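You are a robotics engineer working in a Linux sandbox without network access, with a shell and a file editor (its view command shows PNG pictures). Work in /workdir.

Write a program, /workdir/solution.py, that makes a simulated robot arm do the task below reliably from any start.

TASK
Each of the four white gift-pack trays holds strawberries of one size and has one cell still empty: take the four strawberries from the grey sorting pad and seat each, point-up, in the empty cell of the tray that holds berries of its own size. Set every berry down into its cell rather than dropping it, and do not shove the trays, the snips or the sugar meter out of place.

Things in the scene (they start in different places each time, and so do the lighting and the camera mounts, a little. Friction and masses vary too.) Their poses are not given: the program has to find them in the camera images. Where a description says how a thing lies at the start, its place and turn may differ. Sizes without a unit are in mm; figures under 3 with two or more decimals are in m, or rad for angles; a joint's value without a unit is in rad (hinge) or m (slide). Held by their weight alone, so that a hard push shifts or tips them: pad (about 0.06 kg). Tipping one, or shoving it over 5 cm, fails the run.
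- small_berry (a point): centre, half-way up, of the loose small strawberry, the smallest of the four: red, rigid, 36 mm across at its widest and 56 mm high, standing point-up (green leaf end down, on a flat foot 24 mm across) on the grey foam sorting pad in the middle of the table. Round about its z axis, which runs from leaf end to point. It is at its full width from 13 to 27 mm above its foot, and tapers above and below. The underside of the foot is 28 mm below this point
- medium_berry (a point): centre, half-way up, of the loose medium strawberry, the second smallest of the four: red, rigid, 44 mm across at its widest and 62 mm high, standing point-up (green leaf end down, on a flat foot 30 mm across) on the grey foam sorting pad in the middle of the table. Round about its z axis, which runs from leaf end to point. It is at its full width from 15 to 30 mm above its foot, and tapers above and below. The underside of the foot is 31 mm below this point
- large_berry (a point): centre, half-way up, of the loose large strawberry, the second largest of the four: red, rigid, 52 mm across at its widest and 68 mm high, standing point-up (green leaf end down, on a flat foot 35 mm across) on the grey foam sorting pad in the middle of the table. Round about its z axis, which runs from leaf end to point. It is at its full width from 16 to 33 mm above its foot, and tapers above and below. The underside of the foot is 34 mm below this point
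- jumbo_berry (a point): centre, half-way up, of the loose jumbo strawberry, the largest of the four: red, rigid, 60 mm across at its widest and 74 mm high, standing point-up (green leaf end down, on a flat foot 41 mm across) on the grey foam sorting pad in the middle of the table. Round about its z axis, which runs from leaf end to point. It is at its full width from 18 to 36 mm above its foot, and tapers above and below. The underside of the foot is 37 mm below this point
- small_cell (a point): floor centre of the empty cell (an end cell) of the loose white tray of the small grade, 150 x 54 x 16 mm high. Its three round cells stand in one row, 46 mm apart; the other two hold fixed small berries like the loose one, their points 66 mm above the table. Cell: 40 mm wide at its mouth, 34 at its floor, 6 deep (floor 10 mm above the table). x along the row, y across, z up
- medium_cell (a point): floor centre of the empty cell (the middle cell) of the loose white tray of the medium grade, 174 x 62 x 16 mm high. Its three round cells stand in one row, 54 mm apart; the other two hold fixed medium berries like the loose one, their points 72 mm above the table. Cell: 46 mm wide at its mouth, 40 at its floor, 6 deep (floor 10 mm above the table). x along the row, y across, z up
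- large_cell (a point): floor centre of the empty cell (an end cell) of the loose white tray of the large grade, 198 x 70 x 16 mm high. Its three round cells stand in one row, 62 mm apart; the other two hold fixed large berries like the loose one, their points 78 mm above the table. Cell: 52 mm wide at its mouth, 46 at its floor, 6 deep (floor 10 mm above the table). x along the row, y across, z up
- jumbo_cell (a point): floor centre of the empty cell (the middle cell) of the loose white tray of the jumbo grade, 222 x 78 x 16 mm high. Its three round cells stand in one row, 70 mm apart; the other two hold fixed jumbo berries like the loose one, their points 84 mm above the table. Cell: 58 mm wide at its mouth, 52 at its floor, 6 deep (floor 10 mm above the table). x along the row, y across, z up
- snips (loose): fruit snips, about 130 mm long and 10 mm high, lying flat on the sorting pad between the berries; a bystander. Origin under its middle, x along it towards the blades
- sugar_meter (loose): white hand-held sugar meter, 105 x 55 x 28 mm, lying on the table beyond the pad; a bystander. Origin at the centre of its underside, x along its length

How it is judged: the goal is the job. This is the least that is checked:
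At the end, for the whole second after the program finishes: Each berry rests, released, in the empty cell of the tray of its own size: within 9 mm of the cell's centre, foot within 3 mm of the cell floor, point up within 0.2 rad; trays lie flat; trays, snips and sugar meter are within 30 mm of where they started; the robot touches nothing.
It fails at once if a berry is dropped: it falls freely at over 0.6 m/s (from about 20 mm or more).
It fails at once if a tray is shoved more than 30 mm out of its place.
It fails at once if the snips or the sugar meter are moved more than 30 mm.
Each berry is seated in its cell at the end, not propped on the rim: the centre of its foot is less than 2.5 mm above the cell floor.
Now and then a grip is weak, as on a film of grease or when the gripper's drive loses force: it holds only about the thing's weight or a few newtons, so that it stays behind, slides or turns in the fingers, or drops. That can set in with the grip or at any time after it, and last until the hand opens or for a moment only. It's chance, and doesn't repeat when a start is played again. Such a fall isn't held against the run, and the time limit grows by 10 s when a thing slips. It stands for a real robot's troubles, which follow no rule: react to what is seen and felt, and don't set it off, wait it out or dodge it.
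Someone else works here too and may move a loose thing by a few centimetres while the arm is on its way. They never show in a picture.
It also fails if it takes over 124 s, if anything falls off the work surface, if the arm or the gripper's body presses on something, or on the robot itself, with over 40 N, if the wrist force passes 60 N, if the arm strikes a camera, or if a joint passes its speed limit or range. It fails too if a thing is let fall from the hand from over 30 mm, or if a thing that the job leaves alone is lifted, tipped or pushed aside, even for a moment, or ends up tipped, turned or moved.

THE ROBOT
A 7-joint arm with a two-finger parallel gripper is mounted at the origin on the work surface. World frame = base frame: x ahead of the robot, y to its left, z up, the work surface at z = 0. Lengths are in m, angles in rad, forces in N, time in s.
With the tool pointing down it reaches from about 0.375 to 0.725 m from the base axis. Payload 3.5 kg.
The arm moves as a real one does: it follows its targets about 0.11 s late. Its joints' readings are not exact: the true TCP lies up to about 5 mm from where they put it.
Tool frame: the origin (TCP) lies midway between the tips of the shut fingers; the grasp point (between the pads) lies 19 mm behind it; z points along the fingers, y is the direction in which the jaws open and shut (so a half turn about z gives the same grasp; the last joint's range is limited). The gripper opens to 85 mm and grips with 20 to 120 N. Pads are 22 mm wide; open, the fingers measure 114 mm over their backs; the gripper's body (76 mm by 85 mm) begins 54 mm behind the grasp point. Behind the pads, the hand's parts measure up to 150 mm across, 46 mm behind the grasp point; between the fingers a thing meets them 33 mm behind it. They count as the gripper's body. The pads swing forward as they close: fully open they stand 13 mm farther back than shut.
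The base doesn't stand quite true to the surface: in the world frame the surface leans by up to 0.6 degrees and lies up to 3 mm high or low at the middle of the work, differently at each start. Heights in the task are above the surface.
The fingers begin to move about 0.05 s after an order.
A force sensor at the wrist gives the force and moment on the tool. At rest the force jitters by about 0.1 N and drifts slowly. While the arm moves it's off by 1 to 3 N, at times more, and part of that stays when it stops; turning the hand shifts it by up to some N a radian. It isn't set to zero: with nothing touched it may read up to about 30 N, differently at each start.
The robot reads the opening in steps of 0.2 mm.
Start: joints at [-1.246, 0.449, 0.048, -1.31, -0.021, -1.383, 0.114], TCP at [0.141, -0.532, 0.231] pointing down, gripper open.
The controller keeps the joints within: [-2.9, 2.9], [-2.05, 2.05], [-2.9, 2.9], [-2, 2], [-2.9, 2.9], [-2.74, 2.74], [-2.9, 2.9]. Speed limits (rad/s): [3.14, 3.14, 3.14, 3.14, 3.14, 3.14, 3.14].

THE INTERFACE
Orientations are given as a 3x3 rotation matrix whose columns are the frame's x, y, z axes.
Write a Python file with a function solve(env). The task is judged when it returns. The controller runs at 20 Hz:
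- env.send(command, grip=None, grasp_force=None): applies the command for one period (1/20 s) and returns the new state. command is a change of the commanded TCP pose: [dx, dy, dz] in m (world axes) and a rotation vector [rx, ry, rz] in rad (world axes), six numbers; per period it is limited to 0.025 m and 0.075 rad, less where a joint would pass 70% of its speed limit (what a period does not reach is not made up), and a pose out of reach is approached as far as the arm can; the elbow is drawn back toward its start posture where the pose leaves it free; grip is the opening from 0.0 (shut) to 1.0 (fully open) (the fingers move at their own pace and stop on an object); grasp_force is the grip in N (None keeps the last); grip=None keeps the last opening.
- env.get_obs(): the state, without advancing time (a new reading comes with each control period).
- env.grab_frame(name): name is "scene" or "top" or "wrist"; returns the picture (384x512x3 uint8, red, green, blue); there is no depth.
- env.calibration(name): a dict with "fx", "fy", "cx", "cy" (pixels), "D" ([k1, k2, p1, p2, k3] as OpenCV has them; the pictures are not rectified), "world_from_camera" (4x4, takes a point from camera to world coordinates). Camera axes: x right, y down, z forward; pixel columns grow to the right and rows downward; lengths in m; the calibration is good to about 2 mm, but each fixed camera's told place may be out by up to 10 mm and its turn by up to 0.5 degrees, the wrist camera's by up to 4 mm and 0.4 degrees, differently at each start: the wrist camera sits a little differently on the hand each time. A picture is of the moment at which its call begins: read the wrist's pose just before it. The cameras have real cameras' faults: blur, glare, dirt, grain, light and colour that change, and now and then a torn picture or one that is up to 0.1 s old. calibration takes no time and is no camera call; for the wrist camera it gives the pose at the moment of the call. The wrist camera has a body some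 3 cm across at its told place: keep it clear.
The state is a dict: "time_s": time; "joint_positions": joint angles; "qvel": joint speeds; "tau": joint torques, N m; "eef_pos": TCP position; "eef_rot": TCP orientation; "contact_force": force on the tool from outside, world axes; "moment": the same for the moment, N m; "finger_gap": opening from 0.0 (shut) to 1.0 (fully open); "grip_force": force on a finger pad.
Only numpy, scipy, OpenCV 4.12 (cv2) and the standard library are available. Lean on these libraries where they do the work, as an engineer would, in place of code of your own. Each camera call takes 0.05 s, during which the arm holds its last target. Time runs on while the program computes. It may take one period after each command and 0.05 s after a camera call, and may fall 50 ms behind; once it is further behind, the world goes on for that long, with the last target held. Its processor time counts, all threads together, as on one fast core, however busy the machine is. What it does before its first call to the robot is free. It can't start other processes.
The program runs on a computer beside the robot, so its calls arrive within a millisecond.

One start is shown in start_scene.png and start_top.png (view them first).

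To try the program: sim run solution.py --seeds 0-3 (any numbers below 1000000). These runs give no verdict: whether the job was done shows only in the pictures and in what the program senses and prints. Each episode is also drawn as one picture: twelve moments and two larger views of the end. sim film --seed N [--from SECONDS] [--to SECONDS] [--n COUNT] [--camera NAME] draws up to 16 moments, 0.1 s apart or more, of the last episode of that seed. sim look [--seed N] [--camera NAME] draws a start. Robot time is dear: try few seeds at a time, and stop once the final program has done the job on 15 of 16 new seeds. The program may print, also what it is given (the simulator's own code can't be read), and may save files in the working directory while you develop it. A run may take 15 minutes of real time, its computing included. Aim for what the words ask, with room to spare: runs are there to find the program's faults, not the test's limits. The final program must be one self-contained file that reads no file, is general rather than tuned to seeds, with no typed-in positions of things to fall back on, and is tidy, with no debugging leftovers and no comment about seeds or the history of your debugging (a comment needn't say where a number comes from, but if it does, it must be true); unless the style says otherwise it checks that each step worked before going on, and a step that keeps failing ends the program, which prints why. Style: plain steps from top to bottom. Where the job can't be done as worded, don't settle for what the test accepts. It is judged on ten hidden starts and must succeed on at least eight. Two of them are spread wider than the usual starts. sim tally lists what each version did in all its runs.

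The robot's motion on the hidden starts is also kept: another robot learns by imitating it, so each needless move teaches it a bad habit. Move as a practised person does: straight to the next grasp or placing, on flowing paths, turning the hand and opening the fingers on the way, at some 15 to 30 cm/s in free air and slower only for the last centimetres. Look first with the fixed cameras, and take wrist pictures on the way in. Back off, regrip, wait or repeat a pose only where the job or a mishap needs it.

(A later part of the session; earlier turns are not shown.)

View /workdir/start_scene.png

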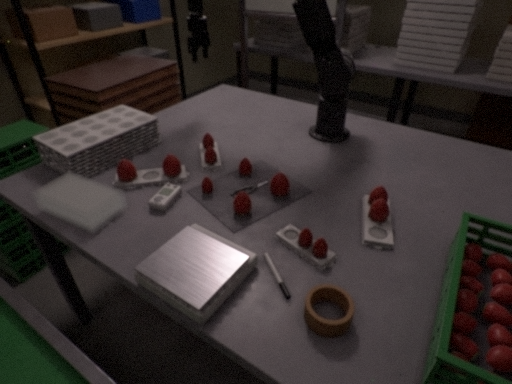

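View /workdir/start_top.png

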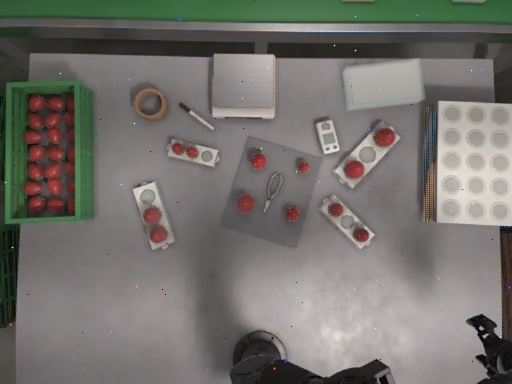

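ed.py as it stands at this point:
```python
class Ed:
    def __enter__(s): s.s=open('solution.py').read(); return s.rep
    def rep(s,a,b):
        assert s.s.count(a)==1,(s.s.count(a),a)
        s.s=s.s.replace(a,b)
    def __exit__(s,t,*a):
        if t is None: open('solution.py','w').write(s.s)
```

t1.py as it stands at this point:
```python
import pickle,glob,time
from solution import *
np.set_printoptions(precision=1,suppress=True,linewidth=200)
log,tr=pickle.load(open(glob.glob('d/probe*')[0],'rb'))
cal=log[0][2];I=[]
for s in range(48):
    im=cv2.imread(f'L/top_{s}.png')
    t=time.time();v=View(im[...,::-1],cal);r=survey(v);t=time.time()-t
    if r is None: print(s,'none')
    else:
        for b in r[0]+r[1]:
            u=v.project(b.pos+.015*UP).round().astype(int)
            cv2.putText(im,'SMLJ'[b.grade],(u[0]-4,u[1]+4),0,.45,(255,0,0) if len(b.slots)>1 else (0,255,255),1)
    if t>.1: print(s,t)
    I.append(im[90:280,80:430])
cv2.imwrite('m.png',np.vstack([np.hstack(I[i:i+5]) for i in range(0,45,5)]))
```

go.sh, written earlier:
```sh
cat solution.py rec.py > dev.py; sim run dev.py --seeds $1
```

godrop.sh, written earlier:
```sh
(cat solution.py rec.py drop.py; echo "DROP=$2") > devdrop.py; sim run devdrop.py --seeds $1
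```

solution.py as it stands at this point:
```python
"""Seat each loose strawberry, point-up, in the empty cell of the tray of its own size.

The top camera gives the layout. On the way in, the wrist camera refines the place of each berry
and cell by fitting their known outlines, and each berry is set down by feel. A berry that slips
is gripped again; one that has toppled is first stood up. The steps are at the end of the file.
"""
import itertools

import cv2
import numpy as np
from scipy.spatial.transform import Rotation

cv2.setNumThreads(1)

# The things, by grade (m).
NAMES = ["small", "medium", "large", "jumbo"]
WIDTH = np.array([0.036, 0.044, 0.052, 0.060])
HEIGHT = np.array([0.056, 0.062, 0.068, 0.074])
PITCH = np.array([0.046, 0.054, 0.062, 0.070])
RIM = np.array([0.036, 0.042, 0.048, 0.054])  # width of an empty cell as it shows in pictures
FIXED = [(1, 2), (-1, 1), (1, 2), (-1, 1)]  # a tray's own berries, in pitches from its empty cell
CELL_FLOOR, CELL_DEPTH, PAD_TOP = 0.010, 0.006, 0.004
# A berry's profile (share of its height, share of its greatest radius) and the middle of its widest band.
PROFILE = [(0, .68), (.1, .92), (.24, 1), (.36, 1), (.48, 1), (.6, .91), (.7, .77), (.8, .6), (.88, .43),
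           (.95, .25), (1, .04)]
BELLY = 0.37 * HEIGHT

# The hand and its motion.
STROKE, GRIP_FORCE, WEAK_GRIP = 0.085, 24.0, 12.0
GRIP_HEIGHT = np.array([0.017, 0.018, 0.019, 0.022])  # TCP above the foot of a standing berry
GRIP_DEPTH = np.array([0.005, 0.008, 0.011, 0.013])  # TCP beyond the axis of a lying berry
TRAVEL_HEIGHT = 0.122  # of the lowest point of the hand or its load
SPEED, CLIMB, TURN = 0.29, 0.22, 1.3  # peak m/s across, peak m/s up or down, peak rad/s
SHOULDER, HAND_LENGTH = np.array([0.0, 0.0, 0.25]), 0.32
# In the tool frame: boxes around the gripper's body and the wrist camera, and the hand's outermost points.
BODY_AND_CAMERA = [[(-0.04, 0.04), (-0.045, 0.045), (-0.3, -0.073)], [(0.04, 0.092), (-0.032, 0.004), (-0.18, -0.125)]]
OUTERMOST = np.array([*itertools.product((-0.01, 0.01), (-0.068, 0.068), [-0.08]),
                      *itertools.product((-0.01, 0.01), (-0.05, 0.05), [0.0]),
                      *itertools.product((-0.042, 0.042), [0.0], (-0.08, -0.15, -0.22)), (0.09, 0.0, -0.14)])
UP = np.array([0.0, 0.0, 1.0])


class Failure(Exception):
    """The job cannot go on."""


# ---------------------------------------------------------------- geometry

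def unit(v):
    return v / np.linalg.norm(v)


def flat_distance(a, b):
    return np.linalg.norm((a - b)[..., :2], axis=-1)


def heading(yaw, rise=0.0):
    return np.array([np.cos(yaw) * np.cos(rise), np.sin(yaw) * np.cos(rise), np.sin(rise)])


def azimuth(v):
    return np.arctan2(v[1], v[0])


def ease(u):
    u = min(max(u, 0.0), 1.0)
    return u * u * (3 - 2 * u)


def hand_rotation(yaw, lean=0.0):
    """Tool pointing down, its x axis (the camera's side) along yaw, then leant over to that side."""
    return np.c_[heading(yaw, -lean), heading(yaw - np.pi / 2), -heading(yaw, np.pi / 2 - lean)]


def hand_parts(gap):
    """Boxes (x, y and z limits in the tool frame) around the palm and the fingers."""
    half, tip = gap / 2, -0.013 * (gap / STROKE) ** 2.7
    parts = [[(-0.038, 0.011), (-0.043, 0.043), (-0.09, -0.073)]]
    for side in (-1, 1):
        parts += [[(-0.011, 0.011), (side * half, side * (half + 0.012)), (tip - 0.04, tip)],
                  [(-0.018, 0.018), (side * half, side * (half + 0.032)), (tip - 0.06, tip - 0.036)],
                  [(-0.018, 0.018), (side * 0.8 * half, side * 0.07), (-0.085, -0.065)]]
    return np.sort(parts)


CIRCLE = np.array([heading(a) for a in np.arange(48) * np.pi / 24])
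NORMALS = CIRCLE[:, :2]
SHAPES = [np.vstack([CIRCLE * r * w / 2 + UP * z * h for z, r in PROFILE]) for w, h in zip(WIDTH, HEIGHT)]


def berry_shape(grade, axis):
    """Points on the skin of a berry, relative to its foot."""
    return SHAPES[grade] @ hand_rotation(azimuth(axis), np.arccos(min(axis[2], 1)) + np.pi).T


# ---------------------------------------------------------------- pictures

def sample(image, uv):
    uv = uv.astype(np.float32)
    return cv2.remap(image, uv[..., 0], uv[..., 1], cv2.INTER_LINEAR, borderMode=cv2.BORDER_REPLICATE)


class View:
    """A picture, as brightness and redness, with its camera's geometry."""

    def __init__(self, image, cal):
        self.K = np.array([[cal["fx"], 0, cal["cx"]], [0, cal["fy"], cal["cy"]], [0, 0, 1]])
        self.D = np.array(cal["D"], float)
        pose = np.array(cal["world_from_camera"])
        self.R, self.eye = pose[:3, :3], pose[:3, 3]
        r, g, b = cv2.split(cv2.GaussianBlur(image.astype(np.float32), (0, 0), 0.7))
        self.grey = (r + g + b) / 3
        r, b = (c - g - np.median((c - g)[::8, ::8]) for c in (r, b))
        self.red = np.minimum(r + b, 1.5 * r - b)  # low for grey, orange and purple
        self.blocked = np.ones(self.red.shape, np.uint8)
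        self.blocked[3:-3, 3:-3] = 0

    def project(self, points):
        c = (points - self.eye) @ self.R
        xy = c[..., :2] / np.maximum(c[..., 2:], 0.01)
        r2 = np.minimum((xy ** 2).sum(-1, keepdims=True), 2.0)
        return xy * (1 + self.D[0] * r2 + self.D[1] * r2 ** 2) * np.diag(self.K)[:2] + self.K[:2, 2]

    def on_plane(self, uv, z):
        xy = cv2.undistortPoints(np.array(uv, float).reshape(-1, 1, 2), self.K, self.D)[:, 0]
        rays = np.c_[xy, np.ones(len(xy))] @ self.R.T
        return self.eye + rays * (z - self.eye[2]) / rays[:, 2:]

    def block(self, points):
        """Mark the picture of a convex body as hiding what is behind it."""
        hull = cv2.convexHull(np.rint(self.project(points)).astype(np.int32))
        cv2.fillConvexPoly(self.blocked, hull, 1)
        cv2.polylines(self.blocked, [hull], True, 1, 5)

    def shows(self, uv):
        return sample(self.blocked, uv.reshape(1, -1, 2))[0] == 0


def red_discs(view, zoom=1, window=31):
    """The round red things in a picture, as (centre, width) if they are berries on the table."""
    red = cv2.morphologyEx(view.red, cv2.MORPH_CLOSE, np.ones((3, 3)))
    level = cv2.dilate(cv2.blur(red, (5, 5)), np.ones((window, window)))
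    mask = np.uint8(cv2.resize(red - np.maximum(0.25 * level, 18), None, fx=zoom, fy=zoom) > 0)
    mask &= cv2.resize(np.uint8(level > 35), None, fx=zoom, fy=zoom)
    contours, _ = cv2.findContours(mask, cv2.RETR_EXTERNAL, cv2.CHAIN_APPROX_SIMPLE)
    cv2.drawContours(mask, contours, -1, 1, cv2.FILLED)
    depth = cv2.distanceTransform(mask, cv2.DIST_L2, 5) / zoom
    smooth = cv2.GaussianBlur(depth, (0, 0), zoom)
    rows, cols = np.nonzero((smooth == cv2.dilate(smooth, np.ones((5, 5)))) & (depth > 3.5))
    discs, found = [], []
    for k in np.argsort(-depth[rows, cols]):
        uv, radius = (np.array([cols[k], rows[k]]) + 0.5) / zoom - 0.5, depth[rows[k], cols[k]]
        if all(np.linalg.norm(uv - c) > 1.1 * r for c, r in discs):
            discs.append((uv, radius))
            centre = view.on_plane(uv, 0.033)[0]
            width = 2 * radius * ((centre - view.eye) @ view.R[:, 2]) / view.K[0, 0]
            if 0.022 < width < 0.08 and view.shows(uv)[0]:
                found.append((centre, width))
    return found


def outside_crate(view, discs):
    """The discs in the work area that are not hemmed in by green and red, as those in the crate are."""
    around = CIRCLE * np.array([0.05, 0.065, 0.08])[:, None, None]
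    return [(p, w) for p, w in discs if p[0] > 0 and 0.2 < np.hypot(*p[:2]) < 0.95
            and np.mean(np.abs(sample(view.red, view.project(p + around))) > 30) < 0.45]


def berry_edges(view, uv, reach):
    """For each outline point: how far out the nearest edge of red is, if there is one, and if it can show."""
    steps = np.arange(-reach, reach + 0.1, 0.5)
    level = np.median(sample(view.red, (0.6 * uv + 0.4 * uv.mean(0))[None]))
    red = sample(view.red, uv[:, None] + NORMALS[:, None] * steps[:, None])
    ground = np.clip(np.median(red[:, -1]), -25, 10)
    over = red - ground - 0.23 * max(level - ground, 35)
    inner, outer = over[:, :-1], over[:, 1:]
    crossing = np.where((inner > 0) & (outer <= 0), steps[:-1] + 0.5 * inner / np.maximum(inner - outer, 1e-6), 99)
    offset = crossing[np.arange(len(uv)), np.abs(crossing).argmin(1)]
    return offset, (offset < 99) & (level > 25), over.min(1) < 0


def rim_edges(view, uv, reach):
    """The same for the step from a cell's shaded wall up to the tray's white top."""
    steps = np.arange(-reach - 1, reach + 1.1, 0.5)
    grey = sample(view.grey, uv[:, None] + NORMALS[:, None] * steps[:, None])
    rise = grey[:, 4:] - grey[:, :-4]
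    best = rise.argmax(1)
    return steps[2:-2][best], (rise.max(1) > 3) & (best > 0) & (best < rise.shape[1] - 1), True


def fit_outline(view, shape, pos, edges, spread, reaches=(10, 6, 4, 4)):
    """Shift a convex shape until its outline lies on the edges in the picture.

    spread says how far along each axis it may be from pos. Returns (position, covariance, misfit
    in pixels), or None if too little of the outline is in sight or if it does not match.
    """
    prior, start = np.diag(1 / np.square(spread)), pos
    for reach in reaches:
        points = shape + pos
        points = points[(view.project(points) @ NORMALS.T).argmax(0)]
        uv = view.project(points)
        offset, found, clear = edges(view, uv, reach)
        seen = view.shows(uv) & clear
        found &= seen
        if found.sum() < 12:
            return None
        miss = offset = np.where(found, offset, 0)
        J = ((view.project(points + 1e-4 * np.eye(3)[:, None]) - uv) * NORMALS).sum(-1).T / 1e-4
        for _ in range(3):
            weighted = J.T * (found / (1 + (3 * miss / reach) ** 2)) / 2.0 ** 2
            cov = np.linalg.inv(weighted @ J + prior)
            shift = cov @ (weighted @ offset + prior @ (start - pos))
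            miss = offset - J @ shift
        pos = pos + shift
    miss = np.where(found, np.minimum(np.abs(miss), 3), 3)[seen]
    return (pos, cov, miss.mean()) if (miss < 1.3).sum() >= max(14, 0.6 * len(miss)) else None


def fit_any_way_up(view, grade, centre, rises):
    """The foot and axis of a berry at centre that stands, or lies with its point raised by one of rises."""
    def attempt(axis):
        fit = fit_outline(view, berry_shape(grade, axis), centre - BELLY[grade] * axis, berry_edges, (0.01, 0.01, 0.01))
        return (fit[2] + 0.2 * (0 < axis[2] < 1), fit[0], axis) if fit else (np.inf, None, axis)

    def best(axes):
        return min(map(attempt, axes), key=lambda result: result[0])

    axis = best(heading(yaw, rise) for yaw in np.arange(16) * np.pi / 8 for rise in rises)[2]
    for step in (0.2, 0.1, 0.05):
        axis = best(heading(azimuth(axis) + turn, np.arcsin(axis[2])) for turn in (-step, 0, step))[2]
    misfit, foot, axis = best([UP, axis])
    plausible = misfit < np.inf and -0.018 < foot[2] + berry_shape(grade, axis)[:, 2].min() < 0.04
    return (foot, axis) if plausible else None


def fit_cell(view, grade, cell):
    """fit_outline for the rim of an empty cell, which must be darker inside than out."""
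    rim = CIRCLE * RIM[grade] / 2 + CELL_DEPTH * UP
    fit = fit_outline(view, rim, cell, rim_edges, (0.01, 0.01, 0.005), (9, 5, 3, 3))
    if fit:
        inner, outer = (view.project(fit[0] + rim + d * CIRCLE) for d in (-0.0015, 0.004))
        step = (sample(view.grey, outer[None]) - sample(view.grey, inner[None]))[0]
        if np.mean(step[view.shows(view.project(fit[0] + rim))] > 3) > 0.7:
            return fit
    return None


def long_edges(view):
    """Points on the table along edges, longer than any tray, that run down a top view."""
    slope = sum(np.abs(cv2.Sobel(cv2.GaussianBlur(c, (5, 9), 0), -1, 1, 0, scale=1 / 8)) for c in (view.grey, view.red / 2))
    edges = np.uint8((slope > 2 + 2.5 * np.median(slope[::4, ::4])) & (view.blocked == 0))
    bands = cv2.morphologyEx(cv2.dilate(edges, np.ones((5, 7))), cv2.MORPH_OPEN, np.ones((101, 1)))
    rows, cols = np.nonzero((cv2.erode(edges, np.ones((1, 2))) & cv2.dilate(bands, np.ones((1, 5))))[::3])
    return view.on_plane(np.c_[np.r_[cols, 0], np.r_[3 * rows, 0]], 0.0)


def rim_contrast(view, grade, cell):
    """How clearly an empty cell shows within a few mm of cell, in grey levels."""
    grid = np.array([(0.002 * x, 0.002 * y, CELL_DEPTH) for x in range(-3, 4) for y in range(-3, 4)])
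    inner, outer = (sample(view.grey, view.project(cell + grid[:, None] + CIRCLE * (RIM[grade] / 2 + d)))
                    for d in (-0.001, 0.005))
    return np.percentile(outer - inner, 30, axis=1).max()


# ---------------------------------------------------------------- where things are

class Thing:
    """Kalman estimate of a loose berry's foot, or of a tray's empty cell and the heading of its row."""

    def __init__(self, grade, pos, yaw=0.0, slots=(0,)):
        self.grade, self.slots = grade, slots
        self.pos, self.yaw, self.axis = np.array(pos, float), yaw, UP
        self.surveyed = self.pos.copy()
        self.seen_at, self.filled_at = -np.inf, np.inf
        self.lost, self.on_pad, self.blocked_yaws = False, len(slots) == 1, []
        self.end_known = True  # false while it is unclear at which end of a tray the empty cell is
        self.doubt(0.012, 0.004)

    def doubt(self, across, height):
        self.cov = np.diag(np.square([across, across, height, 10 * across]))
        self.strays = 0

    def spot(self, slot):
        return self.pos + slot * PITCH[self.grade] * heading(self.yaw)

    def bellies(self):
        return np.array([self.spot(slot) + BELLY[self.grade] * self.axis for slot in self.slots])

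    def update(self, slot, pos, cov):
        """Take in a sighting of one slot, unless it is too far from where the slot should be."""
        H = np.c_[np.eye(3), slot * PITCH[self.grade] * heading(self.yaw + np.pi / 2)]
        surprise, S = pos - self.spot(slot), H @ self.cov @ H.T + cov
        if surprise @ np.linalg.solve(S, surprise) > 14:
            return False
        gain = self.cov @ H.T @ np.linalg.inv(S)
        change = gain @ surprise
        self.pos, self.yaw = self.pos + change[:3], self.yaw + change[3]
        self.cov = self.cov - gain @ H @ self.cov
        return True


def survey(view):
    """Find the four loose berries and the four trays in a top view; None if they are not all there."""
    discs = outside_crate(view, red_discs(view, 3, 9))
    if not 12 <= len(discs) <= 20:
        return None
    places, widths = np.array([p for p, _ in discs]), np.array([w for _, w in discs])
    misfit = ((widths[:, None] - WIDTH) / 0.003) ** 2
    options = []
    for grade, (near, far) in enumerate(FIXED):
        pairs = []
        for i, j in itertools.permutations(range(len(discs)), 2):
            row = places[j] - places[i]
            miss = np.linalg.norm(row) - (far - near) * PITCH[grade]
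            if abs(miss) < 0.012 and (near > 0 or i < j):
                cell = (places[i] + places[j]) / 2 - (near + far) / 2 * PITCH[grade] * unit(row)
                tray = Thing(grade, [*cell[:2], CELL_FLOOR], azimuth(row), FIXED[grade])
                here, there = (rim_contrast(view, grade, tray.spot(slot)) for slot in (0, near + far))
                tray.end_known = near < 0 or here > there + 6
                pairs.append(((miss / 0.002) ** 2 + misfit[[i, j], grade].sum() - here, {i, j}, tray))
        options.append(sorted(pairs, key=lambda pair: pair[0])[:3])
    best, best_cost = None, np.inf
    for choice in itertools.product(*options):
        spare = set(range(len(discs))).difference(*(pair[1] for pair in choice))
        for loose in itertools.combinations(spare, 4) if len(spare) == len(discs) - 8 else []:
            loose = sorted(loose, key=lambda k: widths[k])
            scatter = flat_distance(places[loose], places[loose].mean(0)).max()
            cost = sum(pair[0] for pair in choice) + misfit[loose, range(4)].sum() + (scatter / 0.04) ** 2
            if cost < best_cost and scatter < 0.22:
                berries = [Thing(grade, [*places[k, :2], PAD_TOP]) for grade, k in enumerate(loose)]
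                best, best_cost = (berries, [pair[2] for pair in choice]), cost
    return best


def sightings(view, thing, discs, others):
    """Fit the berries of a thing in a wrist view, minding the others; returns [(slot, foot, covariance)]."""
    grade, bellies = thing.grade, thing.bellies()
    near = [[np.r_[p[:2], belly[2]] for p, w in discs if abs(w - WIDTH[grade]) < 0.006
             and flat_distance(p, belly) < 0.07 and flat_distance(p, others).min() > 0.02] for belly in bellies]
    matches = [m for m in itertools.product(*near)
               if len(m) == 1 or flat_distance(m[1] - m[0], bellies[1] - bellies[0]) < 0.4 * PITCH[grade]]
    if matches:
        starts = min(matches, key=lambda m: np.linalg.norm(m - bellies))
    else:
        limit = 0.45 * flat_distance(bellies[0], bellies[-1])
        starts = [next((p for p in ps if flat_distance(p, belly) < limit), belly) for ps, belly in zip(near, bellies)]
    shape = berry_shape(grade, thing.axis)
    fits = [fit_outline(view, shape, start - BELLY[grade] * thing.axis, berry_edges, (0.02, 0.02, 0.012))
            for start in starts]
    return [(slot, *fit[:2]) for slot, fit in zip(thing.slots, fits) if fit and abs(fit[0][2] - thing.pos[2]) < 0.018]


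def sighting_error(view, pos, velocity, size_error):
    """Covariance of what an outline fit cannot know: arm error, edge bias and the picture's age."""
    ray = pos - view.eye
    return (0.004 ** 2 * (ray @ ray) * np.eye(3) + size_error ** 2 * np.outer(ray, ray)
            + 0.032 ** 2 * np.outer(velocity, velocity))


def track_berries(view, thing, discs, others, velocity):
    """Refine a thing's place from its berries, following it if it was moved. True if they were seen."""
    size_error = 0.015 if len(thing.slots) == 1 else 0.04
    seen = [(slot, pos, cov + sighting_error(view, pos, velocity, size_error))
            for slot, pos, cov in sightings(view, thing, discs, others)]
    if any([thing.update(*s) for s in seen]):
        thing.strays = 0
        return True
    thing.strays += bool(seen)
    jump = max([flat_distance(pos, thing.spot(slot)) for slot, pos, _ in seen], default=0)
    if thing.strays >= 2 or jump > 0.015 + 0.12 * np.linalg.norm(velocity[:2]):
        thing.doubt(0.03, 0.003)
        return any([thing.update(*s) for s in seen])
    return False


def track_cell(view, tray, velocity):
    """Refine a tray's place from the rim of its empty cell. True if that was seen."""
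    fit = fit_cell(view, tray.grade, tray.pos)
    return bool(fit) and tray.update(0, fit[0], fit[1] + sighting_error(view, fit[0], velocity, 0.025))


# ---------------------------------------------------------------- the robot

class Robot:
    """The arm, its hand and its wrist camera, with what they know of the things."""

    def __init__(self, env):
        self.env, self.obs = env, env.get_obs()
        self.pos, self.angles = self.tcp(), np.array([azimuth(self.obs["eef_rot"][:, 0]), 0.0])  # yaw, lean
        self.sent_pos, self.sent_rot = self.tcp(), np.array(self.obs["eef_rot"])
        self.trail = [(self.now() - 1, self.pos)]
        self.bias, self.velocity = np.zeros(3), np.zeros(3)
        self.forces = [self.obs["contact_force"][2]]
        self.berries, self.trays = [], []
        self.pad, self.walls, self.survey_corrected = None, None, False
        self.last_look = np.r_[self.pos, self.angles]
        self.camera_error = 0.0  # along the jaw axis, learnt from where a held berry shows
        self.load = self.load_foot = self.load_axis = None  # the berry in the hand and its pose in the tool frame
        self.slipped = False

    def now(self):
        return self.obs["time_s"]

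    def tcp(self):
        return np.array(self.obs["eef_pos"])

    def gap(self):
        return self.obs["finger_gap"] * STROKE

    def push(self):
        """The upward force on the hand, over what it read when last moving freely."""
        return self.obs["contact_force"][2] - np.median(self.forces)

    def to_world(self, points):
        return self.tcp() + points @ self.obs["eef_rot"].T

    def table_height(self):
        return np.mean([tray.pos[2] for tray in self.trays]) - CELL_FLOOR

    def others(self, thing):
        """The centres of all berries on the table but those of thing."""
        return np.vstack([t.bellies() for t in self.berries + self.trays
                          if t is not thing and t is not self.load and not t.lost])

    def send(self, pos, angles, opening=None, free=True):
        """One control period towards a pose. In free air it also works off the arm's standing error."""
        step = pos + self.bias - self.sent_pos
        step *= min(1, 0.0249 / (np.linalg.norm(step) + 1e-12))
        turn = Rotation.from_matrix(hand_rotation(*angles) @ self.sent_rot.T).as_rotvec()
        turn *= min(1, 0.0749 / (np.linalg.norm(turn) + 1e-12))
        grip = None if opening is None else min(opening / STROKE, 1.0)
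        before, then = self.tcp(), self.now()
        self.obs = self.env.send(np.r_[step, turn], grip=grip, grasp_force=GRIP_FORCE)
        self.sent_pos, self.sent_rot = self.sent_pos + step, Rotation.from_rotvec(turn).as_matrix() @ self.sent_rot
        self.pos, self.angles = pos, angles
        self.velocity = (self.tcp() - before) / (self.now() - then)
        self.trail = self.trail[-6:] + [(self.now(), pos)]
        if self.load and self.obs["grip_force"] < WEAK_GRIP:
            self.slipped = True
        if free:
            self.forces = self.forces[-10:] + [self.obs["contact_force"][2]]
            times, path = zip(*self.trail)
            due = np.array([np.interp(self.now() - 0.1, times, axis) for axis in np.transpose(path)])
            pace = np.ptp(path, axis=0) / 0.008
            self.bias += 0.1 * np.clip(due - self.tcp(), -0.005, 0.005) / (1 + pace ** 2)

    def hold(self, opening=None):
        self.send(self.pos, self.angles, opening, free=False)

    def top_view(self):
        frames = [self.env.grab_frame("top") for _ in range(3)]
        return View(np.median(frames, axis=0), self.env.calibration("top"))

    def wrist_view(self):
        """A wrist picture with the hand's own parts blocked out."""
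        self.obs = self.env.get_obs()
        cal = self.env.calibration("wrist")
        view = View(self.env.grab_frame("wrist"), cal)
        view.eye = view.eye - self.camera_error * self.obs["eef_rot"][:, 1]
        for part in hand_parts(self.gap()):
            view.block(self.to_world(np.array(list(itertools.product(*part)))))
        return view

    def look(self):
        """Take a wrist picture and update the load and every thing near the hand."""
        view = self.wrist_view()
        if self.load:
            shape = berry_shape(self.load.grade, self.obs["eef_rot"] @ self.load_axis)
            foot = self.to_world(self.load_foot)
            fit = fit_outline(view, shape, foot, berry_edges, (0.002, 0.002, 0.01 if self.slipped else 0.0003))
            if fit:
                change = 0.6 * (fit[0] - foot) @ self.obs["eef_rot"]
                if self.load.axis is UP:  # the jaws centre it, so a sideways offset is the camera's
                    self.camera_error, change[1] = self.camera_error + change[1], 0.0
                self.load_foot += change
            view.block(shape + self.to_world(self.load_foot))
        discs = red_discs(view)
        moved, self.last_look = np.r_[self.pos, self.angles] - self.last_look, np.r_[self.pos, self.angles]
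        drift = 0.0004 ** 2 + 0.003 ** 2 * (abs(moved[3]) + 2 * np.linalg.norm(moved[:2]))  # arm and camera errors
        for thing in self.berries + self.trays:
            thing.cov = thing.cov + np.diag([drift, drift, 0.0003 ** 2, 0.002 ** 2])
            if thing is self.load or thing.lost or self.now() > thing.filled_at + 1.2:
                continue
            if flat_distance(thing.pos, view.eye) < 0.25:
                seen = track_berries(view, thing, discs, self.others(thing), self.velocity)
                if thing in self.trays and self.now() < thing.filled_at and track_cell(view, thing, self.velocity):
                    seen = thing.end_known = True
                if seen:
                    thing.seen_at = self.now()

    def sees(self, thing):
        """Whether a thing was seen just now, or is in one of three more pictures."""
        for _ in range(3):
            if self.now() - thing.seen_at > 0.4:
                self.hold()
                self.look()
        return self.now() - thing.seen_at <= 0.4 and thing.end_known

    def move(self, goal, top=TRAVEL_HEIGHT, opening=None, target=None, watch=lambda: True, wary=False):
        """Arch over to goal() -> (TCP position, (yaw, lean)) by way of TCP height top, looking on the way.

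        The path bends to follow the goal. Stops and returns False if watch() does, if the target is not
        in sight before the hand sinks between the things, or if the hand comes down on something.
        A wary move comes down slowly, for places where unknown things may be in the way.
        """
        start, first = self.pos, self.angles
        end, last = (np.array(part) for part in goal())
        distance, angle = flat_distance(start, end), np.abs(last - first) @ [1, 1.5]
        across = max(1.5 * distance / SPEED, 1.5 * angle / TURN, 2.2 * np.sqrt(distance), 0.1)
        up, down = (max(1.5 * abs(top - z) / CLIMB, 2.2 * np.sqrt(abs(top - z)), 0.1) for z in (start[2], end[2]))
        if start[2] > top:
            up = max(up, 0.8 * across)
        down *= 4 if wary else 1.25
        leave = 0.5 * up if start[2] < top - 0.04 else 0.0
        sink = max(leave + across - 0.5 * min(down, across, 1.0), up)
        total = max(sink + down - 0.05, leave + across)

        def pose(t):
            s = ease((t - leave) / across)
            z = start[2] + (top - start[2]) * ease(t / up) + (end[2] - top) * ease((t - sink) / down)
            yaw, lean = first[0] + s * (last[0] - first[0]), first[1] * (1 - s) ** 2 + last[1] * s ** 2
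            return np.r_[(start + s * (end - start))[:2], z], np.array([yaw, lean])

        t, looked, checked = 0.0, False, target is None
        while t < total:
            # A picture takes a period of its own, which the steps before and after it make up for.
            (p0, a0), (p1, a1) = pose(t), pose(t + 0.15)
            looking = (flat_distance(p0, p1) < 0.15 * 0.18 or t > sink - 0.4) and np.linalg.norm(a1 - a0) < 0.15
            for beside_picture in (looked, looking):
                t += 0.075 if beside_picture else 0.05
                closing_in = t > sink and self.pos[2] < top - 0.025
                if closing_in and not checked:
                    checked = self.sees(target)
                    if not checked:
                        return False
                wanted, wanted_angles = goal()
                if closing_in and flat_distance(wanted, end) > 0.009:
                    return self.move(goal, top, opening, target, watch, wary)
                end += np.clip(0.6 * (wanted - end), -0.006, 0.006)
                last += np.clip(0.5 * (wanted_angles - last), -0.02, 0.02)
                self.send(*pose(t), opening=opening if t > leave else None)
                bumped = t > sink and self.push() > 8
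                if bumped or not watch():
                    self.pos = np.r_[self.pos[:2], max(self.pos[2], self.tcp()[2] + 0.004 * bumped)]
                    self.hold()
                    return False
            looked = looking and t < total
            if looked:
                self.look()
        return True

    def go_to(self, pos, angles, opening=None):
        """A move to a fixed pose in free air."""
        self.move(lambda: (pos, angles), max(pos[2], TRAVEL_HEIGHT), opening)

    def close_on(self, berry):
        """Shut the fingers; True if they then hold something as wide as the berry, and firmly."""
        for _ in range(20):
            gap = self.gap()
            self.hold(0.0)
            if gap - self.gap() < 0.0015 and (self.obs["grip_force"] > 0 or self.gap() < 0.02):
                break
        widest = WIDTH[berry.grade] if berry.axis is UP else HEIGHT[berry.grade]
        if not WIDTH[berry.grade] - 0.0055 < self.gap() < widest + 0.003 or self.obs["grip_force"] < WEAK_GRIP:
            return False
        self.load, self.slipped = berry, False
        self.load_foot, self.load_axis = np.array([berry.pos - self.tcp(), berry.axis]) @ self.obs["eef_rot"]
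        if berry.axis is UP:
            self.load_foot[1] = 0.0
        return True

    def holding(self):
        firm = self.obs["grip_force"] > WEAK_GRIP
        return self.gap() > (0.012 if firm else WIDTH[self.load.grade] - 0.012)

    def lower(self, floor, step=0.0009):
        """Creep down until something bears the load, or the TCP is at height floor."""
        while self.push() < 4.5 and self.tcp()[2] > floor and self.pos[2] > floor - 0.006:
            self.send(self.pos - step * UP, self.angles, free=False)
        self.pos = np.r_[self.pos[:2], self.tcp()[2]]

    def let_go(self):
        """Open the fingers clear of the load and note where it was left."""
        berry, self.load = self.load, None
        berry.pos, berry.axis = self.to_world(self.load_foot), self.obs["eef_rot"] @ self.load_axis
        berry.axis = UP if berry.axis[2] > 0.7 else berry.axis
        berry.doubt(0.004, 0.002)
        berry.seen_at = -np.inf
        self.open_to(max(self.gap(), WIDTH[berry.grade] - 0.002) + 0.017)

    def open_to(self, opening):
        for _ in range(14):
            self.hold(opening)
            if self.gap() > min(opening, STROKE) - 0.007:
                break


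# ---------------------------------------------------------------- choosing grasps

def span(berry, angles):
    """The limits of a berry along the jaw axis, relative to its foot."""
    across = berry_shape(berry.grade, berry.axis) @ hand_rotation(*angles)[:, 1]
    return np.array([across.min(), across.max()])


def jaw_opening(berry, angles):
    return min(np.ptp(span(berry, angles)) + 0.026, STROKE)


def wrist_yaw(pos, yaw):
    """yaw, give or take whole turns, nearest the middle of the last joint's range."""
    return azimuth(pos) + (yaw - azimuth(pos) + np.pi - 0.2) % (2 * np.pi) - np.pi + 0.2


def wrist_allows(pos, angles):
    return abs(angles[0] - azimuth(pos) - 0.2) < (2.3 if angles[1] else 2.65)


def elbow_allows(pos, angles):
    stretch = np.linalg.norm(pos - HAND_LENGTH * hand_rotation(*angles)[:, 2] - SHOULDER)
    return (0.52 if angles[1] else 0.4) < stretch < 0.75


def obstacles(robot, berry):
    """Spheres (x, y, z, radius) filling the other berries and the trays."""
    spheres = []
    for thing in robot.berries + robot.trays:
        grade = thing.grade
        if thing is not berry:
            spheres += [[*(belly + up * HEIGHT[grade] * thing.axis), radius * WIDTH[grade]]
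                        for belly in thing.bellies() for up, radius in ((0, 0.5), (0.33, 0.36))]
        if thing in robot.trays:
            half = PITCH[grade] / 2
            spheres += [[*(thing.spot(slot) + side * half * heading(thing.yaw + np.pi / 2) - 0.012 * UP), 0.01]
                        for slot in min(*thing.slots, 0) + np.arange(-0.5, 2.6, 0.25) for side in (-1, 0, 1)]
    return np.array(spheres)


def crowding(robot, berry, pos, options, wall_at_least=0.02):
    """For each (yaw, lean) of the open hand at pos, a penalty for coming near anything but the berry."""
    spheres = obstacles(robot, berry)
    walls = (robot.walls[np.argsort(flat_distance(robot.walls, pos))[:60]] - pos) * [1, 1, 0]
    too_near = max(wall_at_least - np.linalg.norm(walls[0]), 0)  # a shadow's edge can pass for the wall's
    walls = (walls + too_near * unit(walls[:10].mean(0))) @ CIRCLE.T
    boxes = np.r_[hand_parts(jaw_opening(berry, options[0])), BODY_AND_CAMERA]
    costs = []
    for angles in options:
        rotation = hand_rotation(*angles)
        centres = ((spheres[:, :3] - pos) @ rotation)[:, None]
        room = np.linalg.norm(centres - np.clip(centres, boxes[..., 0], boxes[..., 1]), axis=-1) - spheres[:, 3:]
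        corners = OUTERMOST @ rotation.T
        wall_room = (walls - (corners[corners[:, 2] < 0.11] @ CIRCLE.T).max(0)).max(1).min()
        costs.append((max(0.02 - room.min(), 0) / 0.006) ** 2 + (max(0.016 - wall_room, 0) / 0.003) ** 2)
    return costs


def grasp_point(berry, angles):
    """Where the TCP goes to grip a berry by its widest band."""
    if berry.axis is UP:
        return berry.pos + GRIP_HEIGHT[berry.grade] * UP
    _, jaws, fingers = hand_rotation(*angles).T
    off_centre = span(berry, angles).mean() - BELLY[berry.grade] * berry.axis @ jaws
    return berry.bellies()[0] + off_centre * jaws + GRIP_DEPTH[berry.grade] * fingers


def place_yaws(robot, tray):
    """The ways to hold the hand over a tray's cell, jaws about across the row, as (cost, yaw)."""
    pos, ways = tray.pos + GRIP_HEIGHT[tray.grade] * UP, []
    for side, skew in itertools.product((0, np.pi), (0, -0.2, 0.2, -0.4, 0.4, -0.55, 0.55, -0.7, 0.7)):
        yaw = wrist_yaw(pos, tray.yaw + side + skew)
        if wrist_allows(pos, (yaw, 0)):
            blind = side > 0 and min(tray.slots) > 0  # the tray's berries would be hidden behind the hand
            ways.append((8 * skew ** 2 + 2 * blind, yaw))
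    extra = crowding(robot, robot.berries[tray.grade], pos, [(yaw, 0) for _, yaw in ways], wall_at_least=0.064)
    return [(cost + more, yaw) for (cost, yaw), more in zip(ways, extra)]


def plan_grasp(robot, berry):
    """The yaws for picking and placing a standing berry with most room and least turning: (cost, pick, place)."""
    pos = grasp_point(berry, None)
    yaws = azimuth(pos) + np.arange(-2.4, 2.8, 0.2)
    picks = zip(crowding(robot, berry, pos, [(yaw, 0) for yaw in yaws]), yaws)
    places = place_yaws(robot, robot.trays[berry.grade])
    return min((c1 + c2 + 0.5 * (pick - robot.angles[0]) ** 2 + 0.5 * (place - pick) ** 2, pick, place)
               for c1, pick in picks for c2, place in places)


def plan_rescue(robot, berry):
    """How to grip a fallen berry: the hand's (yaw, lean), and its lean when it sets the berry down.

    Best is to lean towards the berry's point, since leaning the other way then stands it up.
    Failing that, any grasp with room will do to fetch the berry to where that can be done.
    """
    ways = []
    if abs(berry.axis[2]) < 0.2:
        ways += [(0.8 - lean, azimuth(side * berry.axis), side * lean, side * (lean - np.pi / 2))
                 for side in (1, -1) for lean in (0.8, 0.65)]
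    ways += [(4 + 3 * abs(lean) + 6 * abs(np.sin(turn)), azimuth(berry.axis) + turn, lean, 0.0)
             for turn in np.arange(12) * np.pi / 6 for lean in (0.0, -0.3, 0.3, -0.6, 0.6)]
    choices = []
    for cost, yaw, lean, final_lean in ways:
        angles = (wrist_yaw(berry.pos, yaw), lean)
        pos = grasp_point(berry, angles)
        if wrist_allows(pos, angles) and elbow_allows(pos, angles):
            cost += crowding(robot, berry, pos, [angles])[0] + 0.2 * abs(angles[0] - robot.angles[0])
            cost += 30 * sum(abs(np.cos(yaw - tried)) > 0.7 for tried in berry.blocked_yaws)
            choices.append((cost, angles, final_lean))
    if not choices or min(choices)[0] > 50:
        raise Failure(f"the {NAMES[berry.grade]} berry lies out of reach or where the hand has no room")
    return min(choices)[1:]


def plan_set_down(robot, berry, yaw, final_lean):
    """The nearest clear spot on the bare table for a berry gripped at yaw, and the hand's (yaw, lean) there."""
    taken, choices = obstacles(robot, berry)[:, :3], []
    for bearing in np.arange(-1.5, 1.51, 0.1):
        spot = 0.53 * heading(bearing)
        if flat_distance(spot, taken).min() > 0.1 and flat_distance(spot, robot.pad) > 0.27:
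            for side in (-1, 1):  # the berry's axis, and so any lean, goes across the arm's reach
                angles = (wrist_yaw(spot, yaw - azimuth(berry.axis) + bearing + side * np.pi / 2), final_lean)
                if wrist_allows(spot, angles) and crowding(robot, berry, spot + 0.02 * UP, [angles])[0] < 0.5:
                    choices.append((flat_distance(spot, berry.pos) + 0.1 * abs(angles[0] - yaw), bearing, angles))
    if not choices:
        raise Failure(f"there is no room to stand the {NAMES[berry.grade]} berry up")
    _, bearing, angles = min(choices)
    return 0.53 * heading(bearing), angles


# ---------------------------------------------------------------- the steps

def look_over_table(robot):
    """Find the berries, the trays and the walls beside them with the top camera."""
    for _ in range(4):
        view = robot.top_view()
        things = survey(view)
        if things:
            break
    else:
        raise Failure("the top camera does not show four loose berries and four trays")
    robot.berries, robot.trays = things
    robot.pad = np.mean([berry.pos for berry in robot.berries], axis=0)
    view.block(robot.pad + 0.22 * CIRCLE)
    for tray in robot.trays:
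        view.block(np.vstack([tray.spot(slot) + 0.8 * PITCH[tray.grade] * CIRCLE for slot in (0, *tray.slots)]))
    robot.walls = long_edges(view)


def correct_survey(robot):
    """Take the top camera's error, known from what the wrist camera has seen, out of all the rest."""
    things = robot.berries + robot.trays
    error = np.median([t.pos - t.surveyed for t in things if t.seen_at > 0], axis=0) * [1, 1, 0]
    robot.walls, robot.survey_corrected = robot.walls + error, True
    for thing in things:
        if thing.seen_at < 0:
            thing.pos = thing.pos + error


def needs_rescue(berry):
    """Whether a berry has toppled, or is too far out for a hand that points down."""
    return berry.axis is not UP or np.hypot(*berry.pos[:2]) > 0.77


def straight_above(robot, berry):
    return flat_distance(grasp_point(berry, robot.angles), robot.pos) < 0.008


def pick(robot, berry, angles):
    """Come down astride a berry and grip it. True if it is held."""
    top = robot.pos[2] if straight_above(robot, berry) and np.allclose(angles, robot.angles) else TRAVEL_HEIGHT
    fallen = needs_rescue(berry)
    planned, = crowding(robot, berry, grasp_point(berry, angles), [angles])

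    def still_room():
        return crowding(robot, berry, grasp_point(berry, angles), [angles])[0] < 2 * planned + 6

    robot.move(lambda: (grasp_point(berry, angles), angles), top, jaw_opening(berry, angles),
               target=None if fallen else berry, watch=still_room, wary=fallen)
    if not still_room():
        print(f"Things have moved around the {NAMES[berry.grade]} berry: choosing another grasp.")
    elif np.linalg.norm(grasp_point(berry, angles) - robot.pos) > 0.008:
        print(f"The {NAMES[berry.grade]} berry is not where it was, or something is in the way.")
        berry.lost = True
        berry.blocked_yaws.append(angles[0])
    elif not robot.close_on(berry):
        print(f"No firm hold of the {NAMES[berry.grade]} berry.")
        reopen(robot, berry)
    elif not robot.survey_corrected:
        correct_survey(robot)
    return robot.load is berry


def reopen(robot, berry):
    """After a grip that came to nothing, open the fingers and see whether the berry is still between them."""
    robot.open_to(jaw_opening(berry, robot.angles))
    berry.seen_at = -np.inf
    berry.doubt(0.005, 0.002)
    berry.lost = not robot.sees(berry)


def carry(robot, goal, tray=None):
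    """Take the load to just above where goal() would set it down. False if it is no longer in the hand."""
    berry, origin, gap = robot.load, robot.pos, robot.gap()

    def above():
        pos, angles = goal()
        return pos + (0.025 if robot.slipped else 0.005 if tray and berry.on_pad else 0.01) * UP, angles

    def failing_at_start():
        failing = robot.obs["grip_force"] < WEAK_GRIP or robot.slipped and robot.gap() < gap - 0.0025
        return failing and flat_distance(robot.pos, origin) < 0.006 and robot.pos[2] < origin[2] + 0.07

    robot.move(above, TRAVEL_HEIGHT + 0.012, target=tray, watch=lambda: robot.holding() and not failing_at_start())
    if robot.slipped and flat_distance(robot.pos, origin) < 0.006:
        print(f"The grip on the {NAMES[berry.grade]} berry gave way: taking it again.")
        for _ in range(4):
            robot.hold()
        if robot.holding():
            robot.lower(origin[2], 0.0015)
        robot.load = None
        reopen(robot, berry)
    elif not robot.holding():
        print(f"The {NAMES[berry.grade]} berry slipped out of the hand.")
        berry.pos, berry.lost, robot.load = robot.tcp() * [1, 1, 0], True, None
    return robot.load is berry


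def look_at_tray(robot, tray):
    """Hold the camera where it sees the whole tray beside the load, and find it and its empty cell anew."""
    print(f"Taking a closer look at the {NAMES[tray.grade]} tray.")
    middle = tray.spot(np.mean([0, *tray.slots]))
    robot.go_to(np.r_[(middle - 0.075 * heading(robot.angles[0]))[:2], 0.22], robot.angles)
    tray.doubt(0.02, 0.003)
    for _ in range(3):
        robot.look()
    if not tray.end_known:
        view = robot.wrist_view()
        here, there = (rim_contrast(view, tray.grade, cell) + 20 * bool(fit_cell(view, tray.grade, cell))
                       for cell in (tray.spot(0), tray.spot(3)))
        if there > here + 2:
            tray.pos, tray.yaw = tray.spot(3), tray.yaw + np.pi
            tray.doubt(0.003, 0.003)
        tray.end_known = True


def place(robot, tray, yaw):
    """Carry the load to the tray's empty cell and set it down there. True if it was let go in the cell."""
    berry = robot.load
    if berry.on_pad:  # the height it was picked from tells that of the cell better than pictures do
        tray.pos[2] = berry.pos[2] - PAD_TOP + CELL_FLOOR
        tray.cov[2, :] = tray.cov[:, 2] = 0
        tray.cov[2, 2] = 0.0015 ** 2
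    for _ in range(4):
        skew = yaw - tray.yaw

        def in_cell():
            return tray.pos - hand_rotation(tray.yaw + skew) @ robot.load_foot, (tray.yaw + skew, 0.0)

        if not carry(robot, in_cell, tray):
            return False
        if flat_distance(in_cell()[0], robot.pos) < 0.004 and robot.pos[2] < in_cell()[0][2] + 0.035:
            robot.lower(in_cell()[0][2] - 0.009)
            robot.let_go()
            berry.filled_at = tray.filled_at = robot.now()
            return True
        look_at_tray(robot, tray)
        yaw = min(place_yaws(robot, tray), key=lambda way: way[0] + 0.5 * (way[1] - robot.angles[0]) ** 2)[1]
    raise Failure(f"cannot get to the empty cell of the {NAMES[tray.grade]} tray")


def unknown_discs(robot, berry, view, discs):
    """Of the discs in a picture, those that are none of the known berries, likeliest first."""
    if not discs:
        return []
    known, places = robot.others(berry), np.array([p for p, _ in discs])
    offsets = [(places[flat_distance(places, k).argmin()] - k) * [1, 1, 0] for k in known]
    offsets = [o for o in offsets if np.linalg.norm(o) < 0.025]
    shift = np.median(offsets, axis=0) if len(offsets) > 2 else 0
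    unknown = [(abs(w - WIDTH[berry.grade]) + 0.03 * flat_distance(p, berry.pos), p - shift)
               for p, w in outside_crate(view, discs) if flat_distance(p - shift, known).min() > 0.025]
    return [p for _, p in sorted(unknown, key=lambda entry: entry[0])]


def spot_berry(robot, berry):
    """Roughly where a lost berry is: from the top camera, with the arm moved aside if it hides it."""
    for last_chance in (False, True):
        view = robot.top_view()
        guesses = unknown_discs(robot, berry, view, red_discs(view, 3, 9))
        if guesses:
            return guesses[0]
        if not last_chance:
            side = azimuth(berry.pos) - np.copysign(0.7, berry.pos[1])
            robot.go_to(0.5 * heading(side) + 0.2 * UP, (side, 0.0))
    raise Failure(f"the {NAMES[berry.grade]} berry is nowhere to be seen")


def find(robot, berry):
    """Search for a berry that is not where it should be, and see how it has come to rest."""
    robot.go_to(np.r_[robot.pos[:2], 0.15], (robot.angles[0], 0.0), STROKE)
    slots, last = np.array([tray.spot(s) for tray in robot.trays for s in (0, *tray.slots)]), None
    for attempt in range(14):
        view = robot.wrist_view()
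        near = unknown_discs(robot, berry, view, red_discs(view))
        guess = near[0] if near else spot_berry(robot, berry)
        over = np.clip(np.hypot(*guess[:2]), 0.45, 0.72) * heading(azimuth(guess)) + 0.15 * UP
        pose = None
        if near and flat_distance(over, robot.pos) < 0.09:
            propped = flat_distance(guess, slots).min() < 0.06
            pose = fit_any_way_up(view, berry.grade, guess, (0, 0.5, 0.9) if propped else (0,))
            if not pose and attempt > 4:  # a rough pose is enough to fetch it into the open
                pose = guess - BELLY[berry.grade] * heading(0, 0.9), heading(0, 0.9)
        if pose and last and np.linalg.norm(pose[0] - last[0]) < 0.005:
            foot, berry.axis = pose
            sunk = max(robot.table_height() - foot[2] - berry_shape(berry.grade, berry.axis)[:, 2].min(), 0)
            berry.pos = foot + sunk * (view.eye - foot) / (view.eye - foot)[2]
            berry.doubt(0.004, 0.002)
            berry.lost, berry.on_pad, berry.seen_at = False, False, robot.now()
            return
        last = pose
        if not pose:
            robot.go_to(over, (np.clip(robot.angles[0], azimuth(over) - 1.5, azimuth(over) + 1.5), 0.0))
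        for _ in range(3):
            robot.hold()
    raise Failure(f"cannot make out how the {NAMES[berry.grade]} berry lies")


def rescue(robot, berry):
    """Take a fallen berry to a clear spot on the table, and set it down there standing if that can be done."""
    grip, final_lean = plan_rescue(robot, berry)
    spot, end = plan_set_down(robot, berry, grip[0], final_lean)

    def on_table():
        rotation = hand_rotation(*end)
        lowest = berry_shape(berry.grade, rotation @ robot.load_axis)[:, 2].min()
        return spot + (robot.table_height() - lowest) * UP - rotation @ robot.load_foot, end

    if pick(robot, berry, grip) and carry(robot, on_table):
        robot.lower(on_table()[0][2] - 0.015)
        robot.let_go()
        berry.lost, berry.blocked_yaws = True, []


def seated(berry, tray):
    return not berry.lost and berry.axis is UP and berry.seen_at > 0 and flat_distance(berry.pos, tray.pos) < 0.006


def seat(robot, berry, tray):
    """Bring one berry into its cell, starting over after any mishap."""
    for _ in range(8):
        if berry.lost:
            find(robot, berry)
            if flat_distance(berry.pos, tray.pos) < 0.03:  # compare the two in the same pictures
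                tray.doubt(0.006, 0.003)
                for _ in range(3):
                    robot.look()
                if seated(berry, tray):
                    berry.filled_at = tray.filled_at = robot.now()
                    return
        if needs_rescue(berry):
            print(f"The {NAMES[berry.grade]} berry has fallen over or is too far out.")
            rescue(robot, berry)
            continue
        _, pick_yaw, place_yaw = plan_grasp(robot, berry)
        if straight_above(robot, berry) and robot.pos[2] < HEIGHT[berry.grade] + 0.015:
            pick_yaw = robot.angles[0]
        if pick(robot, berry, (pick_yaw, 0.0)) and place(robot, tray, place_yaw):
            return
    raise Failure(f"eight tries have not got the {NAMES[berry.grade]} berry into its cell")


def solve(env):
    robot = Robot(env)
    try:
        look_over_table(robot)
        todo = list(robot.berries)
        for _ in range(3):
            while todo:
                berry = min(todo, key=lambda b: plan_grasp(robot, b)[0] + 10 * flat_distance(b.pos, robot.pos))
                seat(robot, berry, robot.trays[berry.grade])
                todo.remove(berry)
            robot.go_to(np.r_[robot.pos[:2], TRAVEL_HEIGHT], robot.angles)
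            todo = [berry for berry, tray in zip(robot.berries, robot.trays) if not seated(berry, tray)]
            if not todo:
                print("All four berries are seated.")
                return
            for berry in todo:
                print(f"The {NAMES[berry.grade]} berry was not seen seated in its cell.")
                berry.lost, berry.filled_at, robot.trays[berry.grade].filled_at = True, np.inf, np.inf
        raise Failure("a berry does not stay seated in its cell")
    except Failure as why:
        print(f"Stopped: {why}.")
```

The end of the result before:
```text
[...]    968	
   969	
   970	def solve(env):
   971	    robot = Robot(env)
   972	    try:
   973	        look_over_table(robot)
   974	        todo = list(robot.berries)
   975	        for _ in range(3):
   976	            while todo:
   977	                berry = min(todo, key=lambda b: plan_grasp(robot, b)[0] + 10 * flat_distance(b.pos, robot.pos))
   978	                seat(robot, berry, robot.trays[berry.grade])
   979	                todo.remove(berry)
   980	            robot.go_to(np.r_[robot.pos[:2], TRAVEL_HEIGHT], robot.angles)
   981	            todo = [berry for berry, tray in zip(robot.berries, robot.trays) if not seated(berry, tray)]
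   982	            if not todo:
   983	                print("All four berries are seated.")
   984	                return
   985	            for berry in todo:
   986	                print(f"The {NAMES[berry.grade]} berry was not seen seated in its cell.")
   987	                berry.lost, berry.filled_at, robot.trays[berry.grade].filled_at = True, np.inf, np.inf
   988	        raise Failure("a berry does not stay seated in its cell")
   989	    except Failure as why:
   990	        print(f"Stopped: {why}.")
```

```bash
cd /workdir && cat > e1.py <<'EOF'
from ed import Ed
with Ed() as rep:
    rep('''    slope = sum(np.abs(cv2.Sobel(cv2.GaussianBlur(c, (5, 9), 0), -1, 1, 0, scale=1 / 8)) for c in (view.grey, view.red / 2))
''','''    channels = (cv2.GaussianBlur(c, (5, 9), 0) for c in (view.grey, view.red / 2))
    slope = sum(np.abs(cv2.Sobel(c, -1, 1, 0, scale=1 / 8)) for c in channels)
''')
    rep('''    def failing_at_start():
        failing = robot.obs["grip_force"] < WEAK_GRIP or robot.slipped and robot.gap() < gap - 0.0025
        return failing and flat_distance(robot.pos, origin) < 0.006 and robot.pos[2] < origin[2] + 0.07

    robot.move(above, TRAVEL_HEIGHT + 0.012, target=tray, watch=lambda: robot.holding() and not failing_at_start())
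    if robot.slipped and flat_distance(robot.pos, origin) < 0.006:
''','''    def lifting_off():
        return origin[2] < 0.06 and flat_distance(robot.pos, origin) < 0.006

    def grip_holds():
        failing = robot.obs["grip_force"] < WEAK_GRIP or robot.slipped and robot.gap() < gap - 0.0025
        return robot.holding() and not (failing and lifting_off() and robot.pos[2] < origin[2] + 0.07)

    robot.move(above, TRAVEL_HEIGHT + 0.012, target=tray, watch=grip_holds)
    if robot.slipped and lifting_off():
''')
    rep('''            robot.lower(in_cell()[0][2] - 0.009)
            robot.let_go()
            berry.filled_at = tray.filled_at = robot.now()
            return True
''','''            robot.lower(in_cell()[0][2] - 0.009)
            if robot.slipped or robot.pos[2] < in_cell()[0][2] + 0.012:  # any higher, it is caught on something
                robot.let_go()
                berry.filled_at = tray.filled_at = robot.now()
                return True
''')
    rep('''            pick_yaw = robot.angles[0]
''','''            planned, present = crowding(robot, berry, grasp_point(berry, None), [(pick_yaw, 0), robot.angles])
            pick_yaw = robot.angles[0] if present < planned + 5 else pick_yaw
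''')
EOF
python3 e1.py; awk 'length>120' solution.py; python3 t1.py | tail -5; cat go.sh godrop.sh rec.py; sim tally | tail -8
```

```text
cat solution.py rec.py > dev.py; sim run dev.py --seeds $1
(cat solution.py rec.py drop.py; echo "DROP=$2") > devdrop.py; sim run devdrop.py --seeds $1

# ---- development recorder
import pickle as _pk, time as _tm
_solve = solve
_look = Robot.look
_LOG = dict(steps=[], frames=[], states=[])
def _state(r):
    return dict(t=r.now(), axes=[r.obs['eef_rot']@r.load_axis if b is r.load else b.axis for b in r.berries], things=[(t.pos.copy(), t.yaw, t.seen_at) for t in r.berries + r.trays], load=r.load and r.load.grade, foot=None if r.load_foot is None else r.load_foot.copy(), bias=r.bias.copy(), vel=r.velocity.copy(), n=len(_LOG['frames']))
def _look2(self,*a,**k):
    t=_tm.process_time(); r=_look(self,*a,**k); s=_state(self); s['cpu']=_tm.process_time()-t; _LOG['states'].append(s); return r
Robot.look = _look2
class _Env:
    def __init__(s, e): s.e = e
    def get_obs(s): return s.e.get_obs()
    def calibration(s, n): return s.e.calibration(n)
    def send(s, c, grip=None, grasp_force=None):
        o = s.e.send(c, grip=grip, grasp_force=grasp_force); _LOG['steps'].append((np.array(c), grip, o)); return o
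    def grab_frame(s, n):
        o = s.e.get_obs(); c = s.e.calibration(n); im = s.e.grab_frame(n); _LOG['frames'].append((n, o, c, im)); return im
def solve(env):
    np.set_printoptions(precision=1, suppress=True, linewidth=200)
    name=f'd/run_{int(_tm.time()*1000)%10**9}.pkl'; print(name)
    try: _solve(_Env(env))
    finally:
        F=_LOG.pop('frames'); _pk.dump(_LOG, open(name, 'wb'))
        for i in range(0,len(F),60): _pk.dump(F[i:i+60], open(name+f'.{i:04d}', 'wb'))
version 6, dev.py: 4 runs, on seeds 9-12; peak wrist force 61 N, highest fall 3 mm, largest shift of a thing to be left alone 9 mm
version 7, dev.py: 4 runs, on seeds 7,9,15,30; peak wrist force 18 N, highest fall 0 mm, largest shift of a thing to be left alone 1 mm
version 8, devdrop.py: 1 runs, on seeds 5; peak wrist force 14 N, highest fall 71 mm, largest shift of a thing to be left alone 1 mm
version 9, devdrop.py: 4 runs, on seeds 16-19; peak wrist force 13 N, highest fall 77 mm, largest shift of a thing to be left alone 3 mm
version 10, reach.py: 1 runs, on seeds 1; peak wrist force 4 N, highest fall 0 mm, largest shift of a thing to be left alone 0 mm
version 11, devdrop.py: 4 runs, on seeds 16-19; peak wrist force 64 N, highest fall 72 mm, largest shift of a thing to be left alone 2 mm
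version 12, devdrop.py: 2 runs, on seeds 16-17; peak wrist force 16 N, highest fall 64 mm, largest shift of a thing to be left alone 2 mm
The program as it stands hasn't run.
```

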